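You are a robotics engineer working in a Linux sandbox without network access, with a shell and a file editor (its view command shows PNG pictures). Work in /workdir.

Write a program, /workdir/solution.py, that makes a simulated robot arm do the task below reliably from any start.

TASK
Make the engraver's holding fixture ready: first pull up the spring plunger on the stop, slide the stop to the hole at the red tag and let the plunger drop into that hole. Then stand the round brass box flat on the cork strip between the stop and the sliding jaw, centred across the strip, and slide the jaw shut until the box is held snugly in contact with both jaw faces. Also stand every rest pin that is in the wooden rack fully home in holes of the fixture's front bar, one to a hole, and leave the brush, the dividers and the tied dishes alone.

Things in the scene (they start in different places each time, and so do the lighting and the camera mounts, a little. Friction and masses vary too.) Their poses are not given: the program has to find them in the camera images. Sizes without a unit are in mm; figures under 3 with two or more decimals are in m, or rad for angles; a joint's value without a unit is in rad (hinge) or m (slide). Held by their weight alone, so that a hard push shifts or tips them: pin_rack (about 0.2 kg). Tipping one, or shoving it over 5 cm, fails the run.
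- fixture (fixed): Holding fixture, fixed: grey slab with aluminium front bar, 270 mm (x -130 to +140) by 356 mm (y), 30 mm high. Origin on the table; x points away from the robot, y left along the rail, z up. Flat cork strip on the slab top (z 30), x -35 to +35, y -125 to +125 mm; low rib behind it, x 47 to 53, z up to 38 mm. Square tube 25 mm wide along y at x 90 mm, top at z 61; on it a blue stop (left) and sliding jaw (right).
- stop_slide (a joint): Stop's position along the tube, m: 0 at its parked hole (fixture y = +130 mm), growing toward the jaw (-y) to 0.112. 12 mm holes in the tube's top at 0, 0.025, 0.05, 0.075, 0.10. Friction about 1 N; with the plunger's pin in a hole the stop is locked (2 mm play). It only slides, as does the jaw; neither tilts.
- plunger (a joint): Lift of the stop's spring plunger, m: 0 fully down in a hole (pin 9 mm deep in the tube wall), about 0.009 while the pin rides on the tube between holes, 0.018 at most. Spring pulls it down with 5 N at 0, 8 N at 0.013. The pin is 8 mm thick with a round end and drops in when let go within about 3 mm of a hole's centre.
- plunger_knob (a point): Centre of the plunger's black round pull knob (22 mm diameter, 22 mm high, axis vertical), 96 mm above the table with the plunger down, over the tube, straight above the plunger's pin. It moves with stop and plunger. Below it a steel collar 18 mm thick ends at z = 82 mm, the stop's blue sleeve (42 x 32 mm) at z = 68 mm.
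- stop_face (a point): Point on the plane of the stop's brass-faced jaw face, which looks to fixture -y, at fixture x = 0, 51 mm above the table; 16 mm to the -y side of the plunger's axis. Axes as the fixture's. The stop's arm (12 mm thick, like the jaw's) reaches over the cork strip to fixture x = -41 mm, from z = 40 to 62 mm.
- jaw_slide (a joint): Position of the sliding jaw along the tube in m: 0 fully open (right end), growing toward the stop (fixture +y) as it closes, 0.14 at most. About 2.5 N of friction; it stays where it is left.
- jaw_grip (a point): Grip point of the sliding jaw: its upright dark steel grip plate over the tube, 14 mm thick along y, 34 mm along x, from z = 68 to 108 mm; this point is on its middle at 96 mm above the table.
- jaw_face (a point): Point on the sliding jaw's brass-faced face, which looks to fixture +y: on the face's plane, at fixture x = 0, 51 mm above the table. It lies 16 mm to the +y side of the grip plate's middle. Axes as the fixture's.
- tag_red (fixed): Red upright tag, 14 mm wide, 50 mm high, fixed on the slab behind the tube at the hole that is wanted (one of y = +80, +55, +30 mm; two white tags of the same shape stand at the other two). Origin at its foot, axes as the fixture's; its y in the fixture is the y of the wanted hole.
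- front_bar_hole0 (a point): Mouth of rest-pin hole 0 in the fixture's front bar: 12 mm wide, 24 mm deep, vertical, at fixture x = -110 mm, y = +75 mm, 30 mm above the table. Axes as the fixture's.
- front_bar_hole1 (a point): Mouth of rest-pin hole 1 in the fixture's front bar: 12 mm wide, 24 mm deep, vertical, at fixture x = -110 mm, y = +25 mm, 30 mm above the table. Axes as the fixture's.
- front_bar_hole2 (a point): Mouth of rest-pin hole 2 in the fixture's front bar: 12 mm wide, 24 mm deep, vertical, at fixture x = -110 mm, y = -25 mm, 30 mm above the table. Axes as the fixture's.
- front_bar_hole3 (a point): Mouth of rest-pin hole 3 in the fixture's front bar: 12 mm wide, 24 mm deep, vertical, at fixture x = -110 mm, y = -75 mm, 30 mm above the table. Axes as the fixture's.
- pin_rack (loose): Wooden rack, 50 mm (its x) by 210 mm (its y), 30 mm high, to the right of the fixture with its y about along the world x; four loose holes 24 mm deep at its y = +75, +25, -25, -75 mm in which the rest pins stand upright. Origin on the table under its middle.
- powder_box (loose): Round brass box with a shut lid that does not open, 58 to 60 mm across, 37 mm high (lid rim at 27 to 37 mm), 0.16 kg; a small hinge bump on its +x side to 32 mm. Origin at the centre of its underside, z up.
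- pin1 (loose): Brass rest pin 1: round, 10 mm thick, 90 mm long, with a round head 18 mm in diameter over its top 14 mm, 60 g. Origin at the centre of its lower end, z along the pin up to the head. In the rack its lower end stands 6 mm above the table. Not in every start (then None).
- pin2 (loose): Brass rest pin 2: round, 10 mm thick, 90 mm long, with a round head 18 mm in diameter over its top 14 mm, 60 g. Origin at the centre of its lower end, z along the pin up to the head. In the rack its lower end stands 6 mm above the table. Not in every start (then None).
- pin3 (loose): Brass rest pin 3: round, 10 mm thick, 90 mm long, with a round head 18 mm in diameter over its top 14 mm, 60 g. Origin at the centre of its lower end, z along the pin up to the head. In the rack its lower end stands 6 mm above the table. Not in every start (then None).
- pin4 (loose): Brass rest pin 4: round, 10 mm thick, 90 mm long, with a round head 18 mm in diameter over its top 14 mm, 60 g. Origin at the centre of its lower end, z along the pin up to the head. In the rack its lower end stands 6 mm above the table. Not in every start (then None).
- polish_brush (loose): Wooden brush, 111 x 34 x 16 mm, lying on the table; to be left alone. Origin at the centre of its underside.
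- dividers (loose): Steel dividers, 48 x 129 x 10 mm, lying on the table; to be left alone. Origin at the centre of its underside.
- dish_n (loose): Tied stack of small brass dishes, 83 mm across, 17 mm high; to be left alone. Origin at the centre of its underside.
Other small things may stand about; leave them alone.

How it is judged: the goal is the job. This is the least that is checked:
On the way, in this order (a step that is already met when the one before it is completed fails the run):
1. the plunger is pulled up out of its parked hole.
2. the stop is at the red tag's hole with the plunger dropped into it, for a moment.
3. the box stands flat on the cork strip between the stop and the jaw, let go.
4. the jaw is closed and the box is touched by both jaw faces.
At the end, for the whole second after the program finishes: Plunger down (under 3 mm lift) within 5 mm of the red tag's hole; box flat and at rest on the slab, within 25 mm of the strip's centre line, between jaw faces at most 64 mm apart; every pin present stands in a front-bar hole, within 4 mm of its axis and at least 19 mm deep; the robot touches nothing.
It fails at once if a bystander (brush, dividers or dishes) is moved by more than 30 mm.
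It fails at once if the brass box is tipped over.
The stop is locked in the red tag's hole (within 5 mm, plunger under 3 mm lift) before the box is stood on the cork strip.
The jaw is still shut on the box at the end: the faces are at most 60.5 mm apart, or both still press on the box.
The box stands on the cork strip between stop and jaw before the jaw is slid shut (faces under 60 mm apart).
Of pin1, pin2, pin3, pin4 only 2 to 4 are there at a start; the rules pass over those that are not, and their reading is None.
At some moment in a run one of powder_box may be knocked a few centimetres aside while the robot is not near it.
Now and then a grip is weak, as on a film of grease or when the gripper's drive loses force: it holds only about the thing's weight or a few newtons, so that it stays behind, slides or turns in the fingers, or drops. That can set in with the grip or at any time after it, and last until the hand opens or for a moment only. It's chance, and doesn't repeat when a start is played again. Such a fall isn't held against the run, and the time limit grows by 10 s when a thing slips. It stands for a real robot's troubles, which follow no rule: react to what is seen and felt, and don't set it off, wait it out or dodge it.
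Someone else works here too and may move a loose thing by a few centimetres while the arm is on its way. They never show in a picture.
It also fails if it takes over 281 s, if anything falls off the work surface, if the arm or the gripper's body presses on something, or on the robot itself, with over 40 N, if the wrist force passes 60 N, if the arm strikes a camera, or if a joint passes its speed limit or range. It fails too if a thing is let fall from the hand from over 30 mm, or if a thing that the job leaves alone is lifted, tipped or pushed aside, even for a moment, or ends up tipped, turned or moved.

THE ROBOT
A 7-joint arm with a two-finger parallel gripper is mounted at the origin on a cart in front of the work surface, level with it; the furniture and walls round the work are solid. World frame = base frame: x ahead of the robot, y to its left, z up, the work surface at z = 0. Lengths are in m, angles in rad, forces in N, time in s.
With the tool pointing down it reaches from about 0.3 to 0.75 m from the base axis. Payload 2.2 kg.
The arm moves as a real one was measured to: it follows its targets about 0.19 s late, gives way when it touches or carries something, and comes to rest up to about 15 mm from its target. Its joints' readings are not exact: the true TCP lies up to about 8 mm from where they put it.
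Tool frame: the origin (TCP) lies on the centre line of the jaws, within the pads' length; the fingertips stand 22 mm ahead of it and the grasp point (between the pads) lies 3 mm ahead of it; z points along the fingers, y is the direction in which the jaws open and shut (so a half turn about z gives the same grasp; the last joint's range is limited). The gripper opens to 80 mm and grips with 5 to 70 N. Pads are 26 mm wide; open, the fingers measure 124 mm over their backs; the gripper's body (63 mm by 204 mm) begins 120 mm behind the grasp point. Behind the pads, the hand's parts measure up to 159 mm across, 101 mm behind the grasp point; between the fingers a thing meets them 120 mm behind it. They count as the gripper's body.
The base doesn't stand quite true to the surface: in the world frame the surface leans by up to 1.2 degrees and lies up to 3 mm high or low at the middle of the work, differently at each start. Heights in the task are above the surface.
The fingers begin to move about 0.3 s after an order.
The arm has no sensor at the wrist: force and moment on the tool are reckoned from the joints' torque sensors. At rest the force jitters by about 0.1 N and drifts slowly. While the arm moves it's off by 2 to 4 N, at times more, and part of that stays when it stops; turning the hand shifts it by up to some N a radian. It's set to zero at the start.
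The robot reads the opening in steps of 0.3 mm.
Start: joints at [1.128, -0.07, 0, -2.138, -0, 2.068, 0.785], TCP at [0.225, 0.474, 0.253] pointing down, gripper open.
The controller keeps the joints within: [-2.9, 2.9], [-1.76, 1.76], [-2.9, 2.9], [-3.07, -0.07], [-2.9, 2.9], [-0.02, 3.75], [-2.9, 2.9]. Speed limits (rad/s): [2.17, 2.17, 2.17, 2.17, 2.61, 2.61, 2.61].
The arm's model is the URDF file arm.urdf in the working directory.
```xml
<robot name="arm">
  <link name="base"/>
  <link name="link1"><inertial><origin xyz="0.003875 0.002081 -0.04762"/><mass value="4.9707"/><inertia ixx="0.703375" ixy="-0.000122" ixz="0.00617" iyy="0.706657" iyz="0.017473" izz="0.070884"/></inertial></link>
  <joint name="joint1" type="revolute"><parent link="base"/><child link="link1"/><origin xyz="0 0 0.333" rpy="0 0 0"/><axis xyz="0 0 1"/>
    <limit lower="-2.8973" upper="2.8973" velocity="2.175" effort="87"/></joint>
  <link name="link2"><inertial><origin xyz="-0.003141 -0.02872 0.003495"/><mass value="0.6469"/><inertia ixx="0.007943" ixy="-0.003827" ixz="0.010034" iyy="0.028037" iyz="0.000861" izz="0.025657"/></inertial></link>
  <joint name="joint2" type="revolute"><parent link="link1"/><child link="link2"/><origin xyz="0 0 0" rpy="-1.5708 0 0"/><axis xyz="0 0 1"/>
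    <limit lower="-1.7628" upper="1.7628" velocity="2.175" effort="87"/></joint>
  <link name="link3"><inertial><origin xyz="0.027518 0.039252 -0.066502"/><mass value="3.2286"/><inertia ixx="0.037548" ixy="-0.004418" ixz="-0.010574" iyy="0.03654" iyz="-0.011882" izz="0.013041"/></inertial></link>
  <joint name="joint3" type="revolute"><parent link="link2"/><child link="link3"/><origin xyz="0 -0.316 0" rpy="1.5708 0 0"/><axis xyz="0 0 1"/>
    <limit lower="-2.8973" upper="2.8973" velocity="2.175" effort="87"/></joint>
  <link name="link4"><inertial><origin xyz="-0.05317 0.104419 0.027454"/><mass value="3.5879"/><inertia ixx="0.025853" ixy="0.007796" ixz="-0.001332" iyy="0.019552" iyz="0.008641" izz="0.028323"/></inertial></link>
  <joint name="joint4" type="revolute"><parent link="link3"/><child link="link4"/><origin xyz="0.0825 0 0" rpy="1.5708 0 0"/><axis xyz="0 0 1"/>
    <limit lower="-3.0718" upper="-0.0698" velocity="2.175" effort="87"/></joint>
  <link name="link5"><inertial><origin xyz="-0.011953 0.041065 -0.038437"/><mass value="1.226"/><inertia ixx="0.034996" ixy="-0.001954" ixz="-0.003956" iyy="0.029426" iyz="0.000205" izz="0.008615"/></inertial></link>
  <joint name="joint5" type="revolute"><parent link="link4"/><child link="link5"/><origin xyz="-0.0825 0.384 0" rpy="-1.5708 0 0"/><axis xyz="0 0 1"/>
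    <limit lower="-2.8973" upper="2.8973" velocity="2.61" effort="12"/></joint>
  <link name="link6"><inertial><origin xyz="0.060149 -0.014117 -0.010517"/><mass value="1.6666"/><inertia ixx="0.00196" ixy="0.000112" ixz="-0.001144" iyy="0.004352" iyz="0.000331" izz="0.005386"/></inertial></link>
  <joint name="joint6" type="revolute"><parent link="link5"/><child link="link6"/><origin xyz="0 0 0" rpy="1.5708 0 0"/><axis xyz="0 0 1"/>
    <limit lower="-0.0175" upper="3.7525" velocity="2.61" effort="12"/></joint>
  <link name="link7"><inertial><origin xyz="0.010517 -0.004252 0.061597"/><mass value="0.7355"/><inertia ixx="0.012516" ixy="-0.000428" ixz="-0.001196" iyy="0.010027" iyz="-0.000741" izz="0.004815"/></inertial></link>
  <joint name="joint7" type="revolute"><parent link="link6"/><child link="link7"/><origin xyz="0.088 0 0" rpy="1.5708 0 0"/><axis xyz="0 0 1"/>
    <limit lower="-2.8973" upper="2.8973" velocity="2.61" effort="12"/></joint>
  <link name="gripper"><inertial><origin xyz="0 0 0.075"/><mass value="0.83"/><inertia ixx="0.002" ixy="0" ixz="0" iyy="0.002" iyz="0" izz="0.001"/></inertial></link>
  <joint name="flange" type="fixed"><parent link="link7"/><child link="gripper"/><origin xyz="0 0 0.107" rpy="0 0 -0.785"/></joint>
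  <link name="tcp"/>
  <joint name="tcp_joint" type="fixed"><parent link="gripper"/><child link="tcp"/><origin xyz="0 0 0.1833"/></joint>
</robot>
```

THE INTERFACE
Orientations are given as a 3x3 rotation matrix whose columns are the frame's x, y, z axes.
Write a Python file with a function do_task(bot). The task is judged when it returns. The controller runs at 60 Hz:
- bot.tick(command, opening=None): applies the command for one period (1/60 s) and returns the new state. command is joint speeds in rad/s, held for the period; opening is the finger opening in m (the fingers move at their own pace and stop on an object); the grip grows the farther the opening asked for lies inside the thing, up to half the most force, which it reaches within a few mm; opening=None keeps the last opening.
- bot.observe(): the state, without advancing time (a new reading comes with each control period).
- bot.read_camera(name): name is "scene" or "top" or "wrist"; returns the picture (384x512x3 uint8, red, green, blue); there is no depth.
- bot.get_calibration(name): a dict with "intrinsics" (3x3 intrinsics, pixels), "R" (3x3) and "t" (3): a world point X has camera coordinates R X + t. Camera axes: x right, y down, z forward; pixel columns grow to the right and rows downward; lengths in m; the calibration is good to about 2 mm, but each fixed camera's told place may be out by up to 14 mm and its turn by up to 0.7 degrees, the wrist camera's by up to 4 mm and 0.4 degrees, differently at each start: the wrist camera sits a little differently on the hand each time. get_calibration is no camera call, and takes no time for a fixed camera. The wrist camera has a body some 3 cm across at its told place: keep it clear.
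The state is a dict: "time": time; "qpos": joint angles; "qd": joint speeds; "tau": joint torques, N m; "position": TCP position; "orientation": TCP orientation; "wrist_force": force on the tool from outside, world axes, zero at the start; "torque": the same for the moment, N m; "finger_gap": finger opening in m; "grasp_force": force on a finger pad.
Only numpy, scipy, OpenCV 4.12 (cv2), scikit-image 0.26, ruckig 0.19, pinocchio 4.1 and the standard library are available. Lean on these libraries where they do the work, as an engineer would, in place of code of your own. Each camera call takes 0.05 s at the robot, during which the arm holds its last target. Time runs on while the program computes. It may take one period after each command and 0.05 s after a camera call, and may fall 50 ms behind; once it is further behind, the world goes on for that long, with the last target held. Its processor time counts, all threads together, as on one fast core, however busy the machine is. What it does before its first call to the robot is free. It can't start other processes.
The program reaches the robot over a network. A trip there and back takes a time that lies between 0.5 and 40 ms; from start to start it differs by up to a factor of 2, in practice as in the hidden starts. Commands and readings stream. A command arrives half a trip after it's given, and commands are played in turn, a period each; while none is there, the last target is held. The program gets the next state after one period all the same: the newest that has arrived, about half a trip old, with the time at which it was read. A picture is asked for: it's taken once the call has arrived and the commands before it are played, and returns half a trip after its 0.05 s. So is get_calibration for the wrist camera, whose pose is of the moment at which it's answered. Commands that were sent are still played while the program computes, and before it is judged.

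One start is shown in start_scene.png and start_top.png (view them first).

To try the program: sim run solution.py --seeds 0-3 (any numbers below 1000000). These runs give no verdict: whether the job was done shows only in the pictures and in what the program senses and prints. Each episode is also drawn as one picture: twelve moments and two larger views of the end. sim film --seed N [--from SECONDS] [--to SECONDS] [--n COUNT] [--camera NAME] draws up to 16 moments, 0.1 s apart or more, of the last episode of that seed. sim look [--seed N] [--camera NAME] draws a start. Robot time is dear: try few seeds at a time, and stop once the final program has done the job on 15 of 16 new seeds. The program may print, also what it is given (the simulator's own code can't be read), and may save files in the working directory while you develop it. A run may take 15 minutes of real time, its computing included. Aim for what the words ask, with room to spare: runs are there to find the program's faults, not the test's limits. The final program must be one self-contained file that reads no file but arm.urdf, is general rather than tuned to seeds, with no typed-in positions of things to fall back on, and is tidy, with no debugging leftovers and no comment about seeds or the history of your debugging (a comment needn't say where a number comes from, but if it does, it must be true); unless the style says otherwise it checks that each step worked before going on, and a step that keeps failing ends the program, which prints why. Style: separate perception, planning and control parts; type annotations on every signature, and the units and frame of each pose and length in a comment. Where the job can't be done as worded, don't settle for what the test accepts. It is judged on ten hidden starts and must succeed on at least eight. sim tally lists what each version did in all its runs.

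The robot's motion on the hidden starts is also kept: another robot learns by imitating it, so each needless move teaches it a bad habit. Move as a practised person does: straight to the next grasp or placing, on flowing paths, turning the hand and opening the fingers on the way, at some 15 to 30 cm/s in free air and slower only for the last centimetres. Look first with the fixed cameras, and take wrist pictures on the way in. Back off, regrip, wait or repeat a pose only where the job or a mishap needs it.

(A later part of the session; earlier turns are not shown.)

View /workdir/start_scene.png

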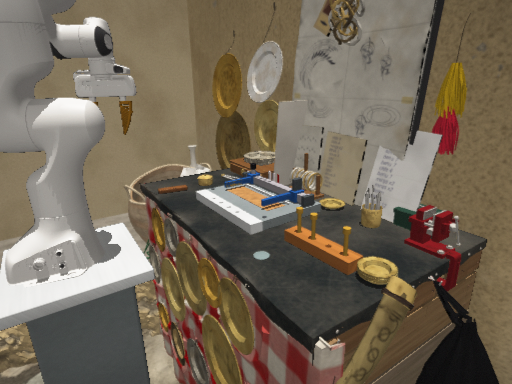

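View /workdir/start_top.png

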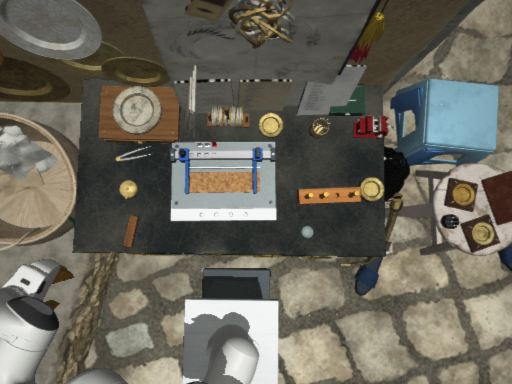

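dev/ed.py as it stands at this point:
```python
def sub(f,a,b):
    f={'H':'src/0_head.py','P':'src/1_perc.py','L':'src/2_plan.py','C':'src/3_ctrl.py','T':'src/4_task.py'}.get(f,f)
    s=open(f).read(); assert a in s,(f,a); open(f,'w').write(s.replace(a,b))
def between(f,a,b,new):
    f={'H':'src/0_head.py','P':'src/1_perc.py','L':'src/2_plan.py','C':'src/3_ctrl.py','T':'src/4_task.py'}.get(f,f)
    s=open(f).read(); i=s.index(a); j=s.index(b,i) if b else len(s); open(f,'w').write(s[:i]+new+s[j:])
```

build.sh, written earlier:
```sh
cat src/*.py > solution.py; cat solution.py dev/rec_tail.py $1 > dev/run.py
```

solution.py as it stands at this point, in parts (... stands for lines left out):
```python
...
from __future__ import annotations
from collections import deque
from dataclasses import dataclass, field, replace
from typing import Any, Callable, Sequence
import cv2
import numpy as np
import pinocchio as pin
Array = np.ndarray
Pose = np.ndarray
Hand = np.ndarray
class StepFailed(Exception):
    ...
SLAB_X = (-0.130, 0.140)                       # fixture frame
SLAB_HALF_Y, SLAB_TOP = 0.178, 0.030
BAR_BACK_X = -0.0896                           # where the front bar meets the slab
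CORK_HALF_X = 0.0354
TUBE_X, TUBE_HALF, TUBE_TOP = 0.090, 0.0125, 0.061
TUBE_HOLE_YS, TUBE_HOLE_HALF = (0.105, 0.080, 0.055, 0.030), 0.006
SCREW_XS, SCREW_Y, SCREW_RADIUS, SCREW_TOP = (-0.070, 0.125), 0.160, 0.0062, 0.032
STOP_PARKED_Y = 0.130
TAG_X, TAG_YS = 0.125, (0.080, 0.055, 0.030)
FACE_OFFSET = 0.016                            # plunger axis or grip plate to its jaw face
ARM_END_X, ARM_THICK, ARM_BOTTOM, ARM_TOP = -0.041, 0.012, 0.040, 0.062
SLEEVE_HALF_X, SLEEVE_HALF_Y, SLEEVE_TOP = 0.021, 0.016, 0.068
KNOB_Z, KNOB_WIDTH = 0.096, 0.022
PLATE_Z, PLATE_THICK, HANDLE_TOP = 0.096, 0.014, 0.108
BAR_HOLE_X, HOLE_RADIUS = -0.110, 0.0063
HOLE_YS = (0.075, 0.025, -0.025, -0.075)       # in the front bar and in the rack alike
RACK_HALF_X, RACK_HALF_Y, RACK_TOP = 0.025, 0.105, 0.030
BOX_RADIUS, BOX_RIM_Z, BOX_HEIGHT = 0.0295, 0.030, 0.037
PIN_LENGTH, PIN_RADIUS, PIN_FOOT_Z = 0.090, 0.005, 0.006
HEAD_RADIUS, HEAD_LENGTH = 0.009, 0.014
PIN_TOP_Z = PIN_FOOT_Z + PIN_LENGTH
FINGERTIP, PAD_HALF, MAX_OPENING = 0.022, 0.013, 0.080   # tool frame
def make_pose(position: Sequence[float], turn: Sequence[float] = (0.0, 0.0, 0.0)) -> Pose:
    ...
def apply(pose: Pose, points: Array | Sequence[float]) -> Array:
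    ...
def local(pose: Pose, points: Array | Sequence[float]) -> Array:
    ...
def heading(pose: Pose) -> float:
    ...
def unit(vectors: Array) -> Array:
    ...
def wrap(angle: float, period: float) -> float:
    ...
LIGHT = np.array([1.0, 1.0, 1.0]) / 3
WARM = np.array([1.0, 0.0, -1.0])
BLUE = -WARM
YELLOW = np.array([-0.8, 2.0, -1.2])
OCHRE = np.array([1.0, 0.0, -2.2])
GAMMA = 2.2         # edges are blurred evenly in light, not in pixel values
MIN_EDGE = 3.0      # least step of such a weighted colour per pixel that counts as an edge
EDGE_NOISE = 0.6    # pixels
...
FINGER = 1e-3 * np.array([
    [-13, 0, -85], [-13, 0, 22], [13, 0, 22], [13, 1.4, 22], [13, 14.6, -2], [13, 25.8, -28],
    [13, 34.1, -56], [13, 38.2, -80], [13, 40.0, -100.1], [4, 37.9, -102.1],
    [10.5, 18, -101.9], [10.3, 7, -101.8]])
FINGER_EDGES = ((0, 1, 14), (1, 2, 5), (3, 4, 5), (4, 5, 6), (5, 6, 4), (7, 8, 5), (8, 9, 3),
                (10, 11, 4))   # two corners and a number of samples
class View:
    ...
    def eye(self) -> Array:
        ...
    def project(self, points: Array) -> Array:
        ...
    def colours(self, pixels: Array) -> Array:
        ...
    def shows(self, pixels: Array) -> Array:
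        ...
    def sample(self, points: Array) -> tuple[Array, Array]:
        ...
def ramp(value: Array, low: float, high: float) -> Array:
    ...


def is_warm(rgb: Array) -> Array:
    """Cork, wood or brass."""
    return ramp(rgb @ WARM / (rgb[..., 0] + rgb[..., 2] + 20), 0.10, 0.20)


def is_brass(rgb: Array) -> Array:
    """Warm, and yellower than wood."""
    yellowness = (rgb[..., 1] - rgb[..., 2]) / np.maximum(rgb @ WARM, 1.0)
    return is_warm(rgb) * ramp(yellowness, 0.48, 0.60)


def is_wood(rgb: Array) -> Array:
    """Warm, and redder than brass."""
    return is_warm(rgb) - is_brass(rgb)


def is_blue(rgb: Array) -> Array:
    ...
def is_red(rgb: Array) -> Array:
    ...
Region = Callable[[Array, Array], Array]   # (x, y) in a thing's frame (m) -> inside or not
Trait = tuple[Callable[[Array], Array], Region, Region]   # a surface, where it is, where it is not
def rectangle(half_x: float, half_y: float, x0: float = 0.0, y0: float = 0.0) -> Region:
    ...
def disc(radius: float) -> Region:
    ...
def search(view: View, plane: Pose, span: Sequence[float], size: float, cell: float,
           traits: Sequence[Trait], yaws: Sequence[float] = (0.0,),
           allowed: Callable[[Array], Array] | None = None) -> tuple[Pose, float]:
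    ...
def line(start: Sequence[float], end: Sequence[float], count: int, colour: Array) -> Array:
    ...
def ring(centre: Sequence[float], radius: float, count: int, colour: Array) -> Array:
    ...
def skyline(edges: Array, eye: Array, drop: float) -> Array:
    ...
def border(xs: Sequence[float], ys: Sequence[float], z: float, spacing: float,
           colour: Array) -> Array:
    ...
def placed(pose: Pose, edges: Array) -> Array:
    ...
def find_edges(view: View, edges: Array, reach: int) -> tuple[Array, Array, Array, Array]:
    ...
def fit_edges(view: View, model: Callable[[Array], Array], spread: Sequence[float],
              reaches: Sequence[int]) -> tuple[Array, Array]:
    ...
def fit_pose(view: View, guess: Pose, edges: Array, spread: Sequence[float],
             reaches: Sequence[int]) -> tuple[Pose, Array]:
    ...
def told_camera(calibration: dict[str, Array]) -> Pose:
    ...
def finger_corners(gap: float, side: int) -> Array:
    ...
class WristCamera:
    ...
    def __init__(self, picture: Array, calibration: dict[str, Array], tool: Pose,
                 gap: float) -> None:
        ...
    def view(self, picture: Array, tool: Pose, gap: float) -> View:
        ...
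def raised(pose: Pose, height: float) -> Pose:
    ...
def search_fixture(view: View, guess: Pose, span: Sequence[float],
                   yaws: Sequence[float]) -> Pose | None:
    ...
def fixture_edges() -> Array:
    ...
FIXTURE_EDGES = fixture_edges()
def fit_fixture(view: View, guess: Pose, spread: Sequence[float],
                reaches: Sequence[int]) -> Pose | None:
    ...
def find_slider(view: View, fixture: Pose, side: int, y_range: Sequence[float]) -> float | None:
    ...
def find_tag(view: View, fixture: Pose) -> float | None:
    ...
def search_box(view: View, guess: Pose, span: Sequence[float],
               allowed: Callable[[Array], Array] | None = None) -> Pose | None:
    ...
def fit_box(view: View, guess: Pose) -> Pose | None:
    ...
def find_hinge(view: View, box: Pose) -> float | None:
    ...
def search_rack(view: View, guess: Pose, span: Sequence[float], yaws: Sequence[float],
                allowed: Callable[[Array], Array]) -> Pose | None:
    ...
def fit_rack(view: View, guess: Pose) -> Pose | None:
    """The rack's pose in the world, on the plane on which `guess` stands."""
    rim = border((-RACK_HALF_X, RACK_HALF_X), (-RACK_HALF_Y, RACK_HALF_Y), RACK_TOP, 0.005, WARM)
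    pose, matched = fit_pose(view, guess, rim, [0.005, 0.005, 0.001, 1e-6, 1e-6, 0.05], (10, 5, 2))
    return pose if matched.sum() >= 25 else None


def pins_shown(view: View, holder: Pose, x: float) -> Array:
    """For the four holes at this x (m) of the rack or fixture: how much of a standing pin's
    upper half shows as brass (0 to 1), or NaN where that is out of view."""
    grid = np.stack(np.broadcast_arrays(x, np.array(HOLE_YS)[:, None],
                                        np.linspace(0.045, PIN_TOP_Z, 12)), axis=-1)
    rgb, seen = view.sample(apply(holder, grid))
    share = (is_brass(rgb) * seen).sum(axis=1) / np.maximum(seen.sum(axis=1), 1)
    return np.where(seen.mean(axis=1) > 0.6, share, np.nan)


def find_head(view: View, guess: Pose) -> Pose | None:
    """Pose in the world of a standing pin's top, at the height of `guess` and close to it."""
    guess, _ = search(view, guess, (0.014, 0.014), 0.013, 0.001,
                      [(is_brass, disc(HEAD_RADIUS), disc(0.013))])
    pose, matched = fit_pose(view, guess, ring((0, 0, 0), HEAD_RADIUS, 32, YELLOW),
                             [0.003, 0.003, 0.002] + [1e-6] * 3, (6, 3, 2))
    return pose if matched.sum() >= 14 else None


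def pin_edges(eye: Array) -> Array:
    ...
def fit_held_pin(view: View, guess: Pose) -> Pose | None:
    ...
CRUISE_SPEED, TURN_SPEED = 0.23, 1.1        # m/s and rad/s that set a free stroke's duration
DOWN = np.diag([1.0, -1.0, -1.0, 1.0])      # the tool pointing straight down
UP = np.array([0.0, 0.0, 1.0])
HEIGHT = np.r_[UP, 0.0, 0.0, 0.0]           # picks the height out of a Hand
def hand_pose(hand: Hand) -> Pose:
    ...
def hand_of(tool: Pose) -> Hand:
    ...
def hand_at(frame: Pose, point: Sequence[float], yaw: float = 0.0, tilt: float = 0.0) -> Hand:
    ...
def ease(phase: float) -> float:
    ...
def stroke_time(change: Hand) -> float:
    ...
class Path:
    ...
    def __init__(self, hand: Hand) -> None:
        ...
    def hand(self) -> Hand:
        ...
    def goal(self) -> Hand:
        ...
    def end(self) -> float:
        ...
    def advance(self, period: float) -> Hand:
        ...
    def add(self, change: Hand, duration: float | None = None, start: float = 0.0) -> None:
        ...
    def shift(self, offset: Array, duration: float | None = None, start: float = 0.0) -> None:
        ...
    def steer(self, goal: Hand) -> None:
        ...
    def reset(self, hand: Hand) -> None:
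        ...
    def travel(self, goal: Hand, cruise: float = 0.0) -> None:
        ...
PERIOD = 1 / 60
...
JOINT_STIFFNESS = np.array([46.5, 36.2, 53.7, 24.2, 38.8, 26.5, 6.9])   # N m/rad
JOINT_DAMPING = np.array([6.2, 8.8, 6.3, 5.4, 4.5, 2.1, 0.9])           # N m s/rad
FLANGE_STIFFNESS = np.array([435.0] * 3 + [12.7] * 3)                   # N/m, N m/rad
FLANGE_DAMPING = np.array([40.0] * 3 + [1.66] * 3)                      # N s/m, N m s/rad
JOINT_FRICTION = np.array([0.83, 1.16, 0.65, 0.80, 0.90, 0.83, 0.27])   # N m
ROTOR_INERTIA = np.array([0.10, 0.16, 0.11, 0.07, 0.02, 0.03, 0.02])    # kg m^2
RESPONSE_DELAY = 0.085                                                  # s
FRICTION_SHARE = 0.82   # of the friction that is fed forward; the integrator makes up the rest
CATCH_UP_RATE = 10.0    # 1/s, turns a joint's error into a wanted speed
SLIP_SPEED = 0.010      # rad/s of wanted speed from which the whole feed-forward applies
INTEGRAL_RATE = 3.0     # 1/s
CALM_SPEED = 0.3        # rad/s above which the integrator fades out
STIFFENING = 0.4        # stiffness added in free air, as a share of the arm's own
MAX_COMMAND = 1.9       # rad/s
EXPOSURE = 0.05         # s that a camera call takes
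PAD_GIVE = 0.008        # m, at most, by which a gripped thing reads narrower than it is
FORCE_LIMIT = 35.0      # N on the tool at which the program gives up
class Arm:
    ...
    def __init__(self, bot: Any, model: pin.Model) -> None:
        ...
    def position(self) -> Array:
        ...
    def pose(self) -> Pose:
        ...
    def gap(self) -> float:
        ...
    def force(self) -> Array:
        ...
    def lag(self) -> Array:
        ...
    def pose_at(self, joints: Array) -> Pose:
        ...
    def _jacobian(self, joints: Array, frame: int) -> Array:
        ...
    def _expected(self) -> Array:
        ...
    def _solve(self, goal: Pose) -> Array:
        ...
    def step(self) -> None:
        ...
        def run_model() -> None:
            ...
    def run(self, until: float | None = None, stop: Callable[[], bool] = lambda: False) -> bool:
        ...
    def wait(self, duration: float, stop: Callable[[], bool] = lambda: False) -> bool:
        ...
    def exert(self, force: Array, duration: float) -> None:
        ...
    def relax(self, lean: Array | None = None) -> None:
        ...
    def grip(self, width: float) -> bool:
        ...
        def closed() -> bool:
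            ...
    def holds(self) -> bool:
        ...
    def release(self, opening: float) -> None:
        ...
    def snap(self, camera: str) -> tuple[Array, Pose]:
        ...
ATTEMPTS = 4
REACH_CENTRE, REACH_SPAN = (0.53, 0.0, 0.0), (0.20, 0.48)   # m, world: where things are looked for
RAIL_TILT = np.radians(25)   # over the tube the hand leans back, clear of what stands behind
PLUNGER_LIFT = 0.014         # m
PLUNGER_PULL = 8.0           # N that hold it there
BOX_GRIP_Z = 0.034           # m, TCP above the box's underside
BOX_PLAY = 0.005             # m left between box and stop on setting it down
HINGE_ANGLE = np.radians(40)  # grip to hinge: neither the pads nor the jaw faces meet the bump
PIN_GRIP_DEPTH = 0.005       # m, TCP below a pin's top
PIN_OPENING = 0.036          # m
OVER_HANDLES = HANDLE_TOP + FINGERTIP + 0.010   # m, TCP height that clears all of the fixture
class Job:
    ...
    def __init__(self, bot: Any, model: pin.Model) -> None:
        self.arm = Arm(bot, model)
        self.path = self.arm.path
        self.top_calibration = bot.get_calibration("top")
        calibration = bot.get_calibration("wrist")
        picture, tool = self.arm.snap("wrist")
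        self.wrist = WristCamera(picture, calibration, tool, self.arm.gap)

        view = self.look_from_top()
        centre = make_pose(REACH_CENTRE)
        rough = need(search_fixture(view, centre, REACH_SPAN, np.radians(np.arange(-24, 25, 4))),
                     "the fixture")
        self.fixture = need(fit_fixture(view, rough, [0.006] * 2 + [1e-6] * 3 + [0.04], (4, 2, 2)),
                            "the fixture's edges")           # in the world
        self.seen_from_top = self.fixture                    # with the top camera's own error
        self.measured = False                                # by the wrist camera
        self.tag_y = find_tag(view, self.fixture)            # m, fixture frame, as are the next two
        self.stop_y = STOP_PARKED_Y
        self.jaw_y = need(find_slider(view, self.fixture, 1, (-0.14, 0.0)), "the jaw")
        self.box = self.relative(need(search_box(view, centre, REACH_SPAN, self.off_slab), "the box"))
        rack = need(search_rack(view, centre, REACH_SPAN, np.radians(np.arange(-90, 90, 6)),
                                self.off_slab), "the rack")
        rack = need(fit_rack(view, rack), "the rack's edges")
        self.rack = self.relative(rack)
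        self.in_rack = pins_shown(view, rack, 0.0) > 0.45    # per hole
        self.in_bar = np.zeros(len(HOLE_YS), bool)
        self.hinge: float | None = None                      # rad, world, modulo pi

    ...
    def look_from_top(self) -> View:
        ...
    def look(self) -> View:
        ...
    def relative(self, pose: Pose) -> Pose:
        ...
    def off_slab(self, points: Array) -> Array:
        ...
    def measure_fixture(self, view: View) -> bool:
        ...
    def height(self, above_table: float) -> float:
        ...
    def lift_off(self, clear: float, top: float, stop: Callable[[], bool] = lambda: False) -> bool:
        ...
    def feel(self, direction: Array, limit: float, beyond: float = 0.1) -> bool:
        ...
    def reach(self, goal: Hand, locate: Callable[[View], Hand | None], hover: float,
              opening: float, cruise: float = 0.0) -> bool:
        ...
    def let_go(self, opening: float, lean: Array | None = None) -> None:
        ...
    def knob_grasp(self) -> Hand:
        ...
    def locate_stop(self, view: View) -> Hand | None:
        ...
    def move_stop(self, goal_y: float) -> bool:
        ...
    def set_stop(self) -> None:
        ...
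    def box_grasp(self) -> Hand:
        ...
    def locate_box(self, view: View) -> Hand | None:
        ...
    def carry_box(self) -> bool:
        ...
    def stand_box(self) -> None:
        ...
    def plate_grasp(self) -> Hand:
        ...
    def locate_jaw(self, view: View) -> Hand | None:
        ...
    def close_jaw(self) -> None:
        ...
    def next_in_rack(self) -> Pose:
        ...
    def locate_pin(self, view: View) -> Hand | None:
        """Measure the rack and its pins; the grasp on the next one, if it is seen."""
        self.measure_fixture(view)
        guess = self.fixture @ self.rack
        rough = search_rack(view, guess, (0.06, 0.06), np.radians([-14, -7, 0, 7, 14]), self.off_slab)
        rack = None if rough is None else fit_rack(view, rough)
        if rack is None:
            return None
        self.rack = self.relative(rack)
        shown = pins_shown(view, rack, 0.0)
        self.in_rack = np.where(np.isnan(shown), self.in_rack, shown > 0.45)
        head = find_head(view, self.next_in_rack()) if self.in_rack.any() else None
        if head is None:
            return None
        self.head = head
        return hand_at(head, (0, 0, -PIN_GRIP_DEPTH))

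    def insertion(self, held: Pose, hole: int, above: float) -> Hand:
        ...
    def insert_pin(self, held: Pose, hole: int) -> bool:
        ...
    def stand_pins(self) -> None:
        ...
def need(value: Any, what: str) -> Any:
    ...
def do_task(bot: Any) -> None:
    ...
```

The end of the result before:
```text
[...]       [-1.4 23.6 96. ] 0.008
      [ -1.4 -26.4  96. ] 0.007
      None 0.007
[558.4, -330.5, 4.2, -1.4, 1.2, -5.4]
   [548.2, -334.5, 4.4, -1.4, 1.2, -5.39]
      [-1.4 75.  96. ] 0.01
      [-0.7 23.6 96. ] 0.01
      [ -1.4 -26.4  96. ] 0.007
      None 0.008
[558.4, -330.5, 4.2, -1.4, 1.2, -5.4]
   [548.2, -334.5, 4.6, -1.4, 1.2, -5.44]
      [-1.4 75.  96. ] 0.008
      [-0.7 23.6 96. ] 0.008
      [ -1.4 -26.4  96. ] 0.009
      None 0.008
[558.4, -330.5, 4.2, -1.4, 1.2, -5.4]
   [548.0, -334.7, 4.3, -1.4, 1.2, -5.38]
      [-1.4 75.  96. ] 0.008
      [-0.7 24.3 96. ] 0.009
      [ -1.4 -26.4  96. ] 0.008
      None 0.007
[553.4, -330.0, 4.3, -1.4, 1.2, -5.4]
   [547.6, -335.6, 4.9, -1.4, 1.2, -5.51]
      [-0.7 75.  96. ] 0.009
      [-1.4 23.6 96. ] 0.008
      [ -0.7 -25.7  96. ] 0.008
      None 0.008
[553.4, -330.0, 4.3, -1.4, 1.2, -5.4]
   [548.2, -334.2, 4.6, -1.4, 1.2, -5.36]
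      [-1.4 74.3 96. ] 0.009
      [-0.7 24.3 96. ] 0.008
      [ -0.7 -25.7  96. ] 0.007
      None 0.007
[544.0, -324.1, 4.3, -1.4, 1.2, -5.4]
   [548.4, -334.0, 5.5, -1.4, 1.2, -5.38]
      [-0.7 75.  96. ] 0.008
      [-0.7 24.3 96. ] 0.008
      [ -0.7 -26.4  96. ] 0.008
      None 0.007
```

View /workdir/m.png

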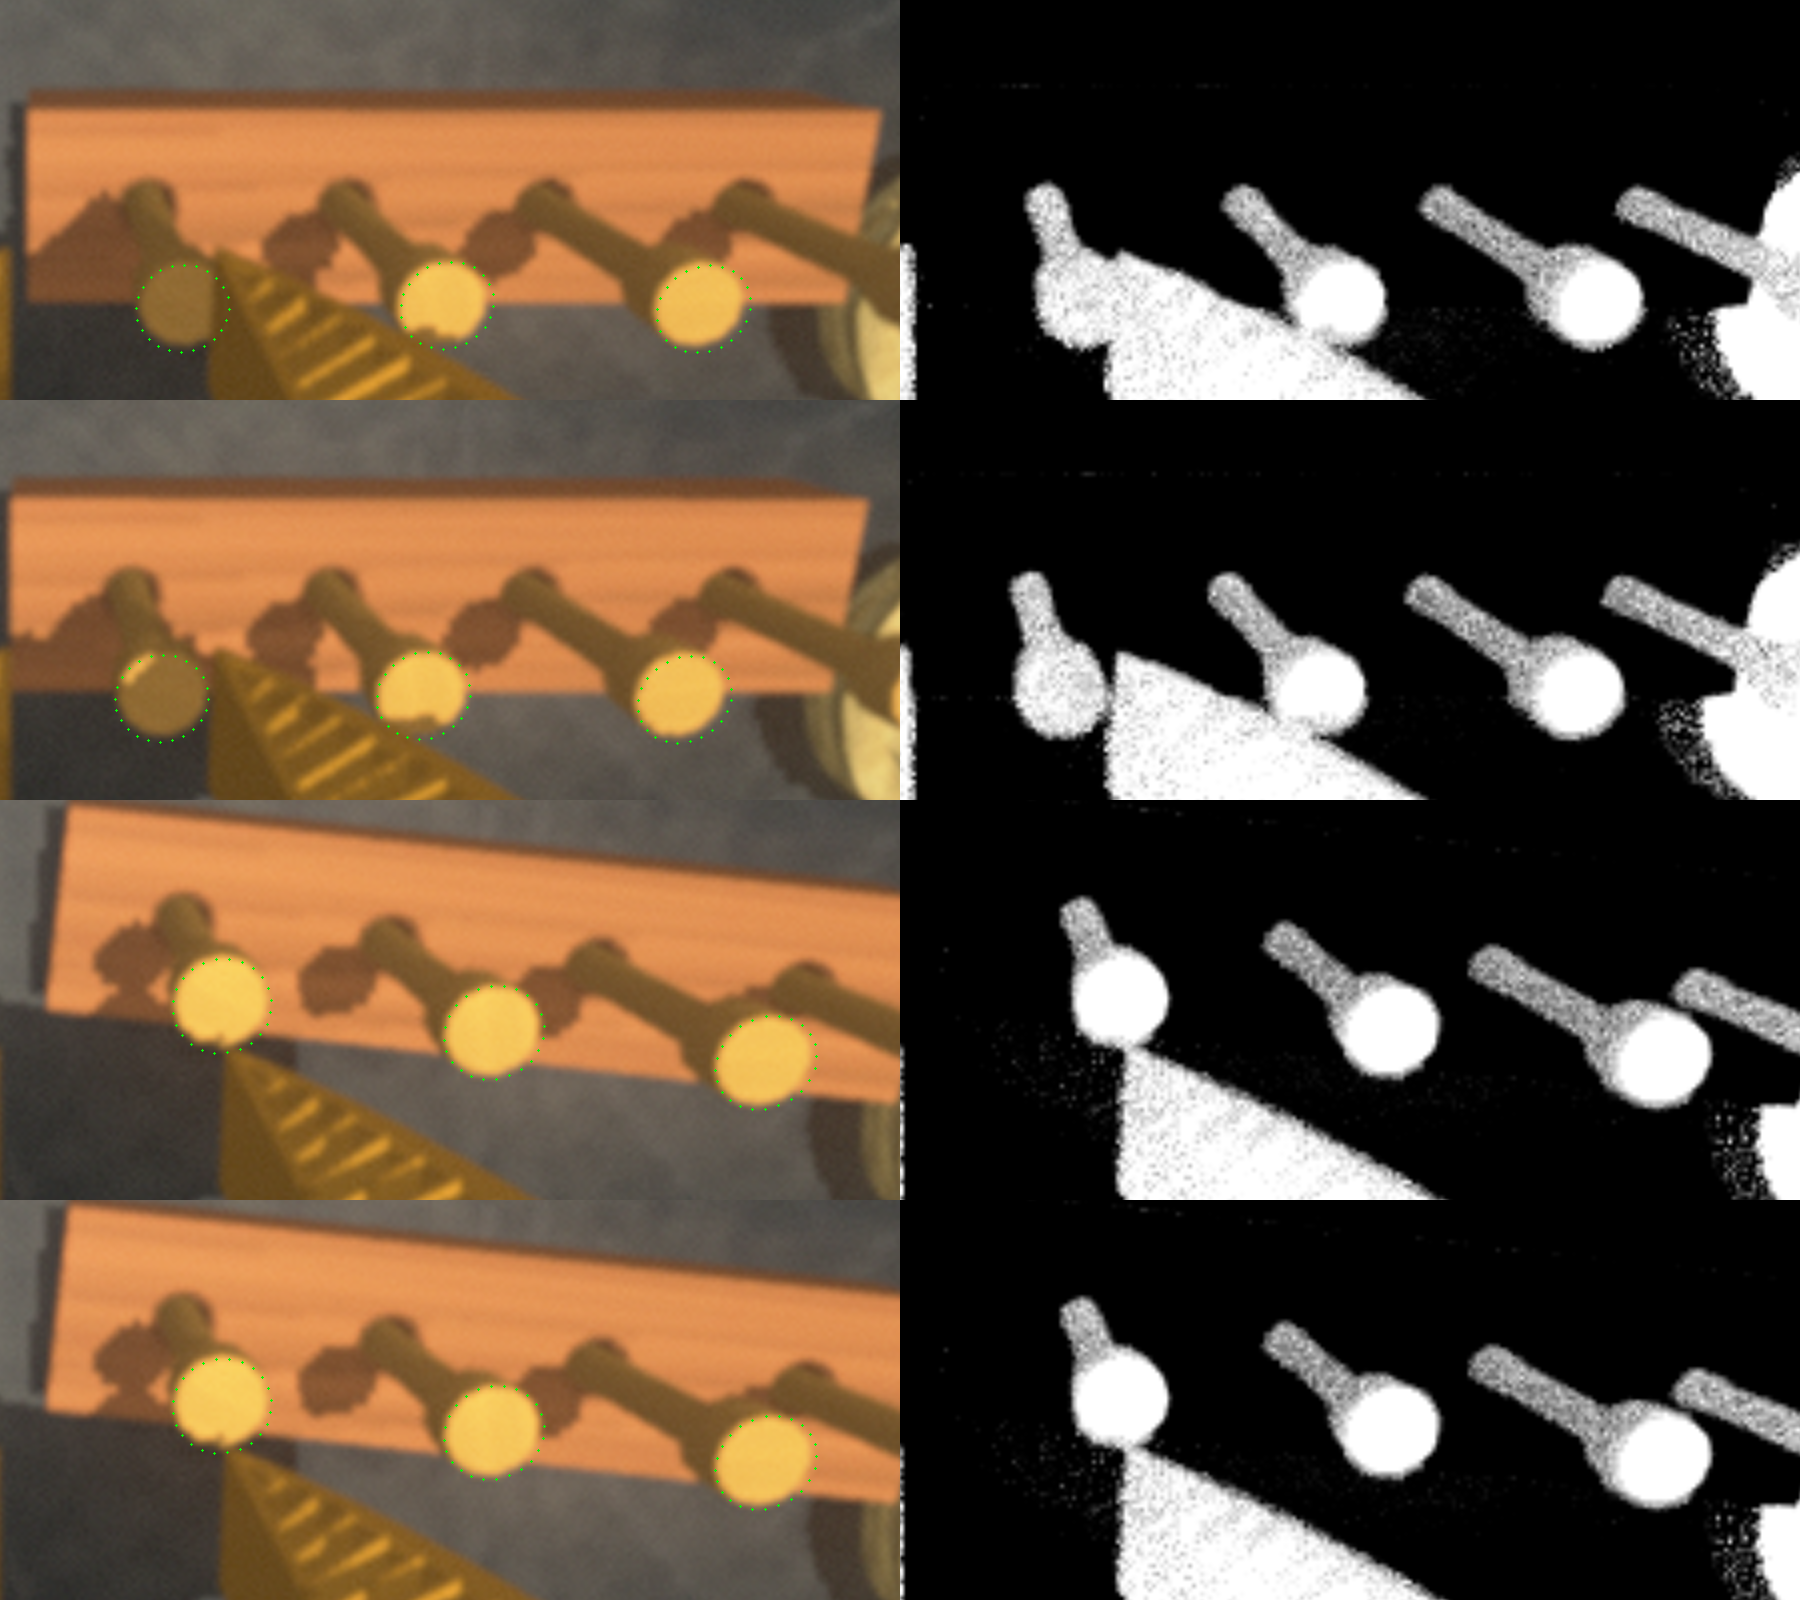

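```bash
cd /workdir; PYTHONPATH=dev:$PYTHONPATH python - <<'E'
from ed import *
between('P',"def is_brass","def is_wood",'''def yellowness(rgb: Array) -> Array:
    """Hue of a warm colour: 0 for red, 1 for yellow."""
    return (rgb[..., 1] - rgb[..., 2]) / np.maximum(rgb @ WARM, 1.0)


def is_brass(rgb: Array, background: float = 0.46) -> Array:
    """Warm, and yellower than a background of this hue."""
    return is_warm(rgb) * ramp(yellowness(rgb), background + 0.03, background + 0.12)


''')
sub('P',"def pins_shown(view: View, holder: Pose, x: float) -> Array:",'''def hue_of(view: View, frame: Pose, half_x: float, half_y: float, z: float) -> float:
    """Usual hue of a level rectangle of wood or cork about a frame's z axis (sizes in m)."""
    grid = np.stack(np.broadcast_arrays(np.linspace(-0.85, 0.85, 12)[:, None] * half_x,
                                        np.linspace(-0.95, 0.95, 40) * half_y, z), axis=-1)
    rgb, seen = view.sample(apply(frame, grid))
    hues = yellowness(rgb)[seen & (is_warm(rgb) > 0.9)]
    return float(np.percentile(hues, 35)) if len(hues) else 0.5


def pins_shown(view: View, holder: Pose, x: float, background: float) -> Array:''')
sub('P','''upper half shows as brass (0 to 1), or NaN where that is out of view."""''','''upper part shows as brass (0 to 1) against a background hue, or NaN if it is out of view."""''')
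sub('P',"share = (is_brass(rgb) * seen)","share = (is_brass(rgb, background) * seen)")
sub('P',"def find_head(view: View, guess: Pose)","def find_head(view: View, guess: Pose, background: float)")
sub('P','''at the height of `guess` and close to it."""
    eye''','''at the height of `guess` and close to it,
    against a background of this hue."""
    eye''')
sub('P',"[(is_brass, outline(0.0), outline(0.003))]","[(lambda rgb: is_brass(rgb, background), outline(0.0), outline(0.003))]")
sub('T',"        self.in_rack = pins_shown(view, rack, 0.0) > 0.45    # per hole","        hue = hue_of(view, rack, RACK_HALF_X, RACK_HALF_Y, RACK_TOP)\n        self.in_rack = pins_shown(view, rack, 0.0, hue) > 0.45    # per hole")
sub('T',"        shown = pins_shown(view, rack, 0.0)\n","        hue = hue_of(view, rack, RACK_HALF_X, RACK_HALF_Y, RACK_TOP)\n        shown = pins_shown(view, rack, 0.0, hue)\n")
sub('T',"self.next_in_rack()) if","self.next_in_rack(), hue) if")
sub('dev/replay.py',"'pins_'","'pins_','hue_'")
E
sh dev/build.sh; sim run dev/run.py --seeds 1,20
```

```text
seed 1: ran (11.23 s, 0.06 s of it while the program computed)
  peaks (forces smoothed over 0.04 s; joint_speed as a share of its limit): {'wrist_N': 8.49, 'joint_speed': 0.42}
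  printed:
    LOG r22194408
    [9.9] gave up: box
seed 20: ran (41.78 s, 0.07 s of it while the program computed)
  peaks (forces smoothed over 0.04 s; joint_speed as a share of its limit): {'wrist_N': 9.34, 'joint_speed': 0.42}; upsets: ['powder_box was moved 26 mm at 1.4 s']
  printed:
    LOG r22194935
    [18.3] jaw -0.061 -0.05450077808388024
    [18.9] jaw seen -0.05902173184933603
    [20.1] no head
    [22.8] held (array([0.0001, 0.    , 0.0855]), array([ 0.0001, -0.0001, -0.0045]), array([-0.0002, -0.0021, -1.    ]))
    [23.4] held (array([-0.0003,  0.0002,  0.0854]), array([ 0.0004, -0.0001, -0.0046]), array([ 0.0077, -0.0036, -1.    ]))
    [23.7] err [ 0.0003 -0.0007 -0.0002]
    [24.7] foot [-0.1099  0.0257  0.0047]
    [30.1] held (array([0.0001, 0.0001, 0.0855]), array([ 0.0007,  0.    , -0.0045]), array([ 0.0067, -0.0004, -1.    ]))
    [30.7] held (array([-0.0003,  0.    ,  0.085 ]), array([ 0.001 ,  0.0001, -0.005 ]), array([ 0.0148,  0.0011, -0.9999]))
    [31.0] err [ 0.0003 -0.0004 -0.0001]
    [32.0] foot [-0.11   -0.0245  0.0054]
    [37.4] held (array([0.0006, 0.    , 0.086 ]), array([ 0.001 ,  0.0001, -0.004 ]), array([ 0.0053,  0.0011, -1.    ]))
    [38.0] held (array([0.0002, 0.0002, 0.0855]), array([ 0.0013,  0.0002, -0.0045]), array([ 0.0115,  0.    , -0.9999]))
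    [38.3] err [ 0.0002 -0.0005 -0.0001]
    [39.3] foot [-0.1089 -0.0749  0.0053]
    [40.4] done
seed 1 drawn, picture: /workdir/pics/film_7_1.png
seed 20 drawn, picture: /workdir/pics/film_7_20.png
2 run
```

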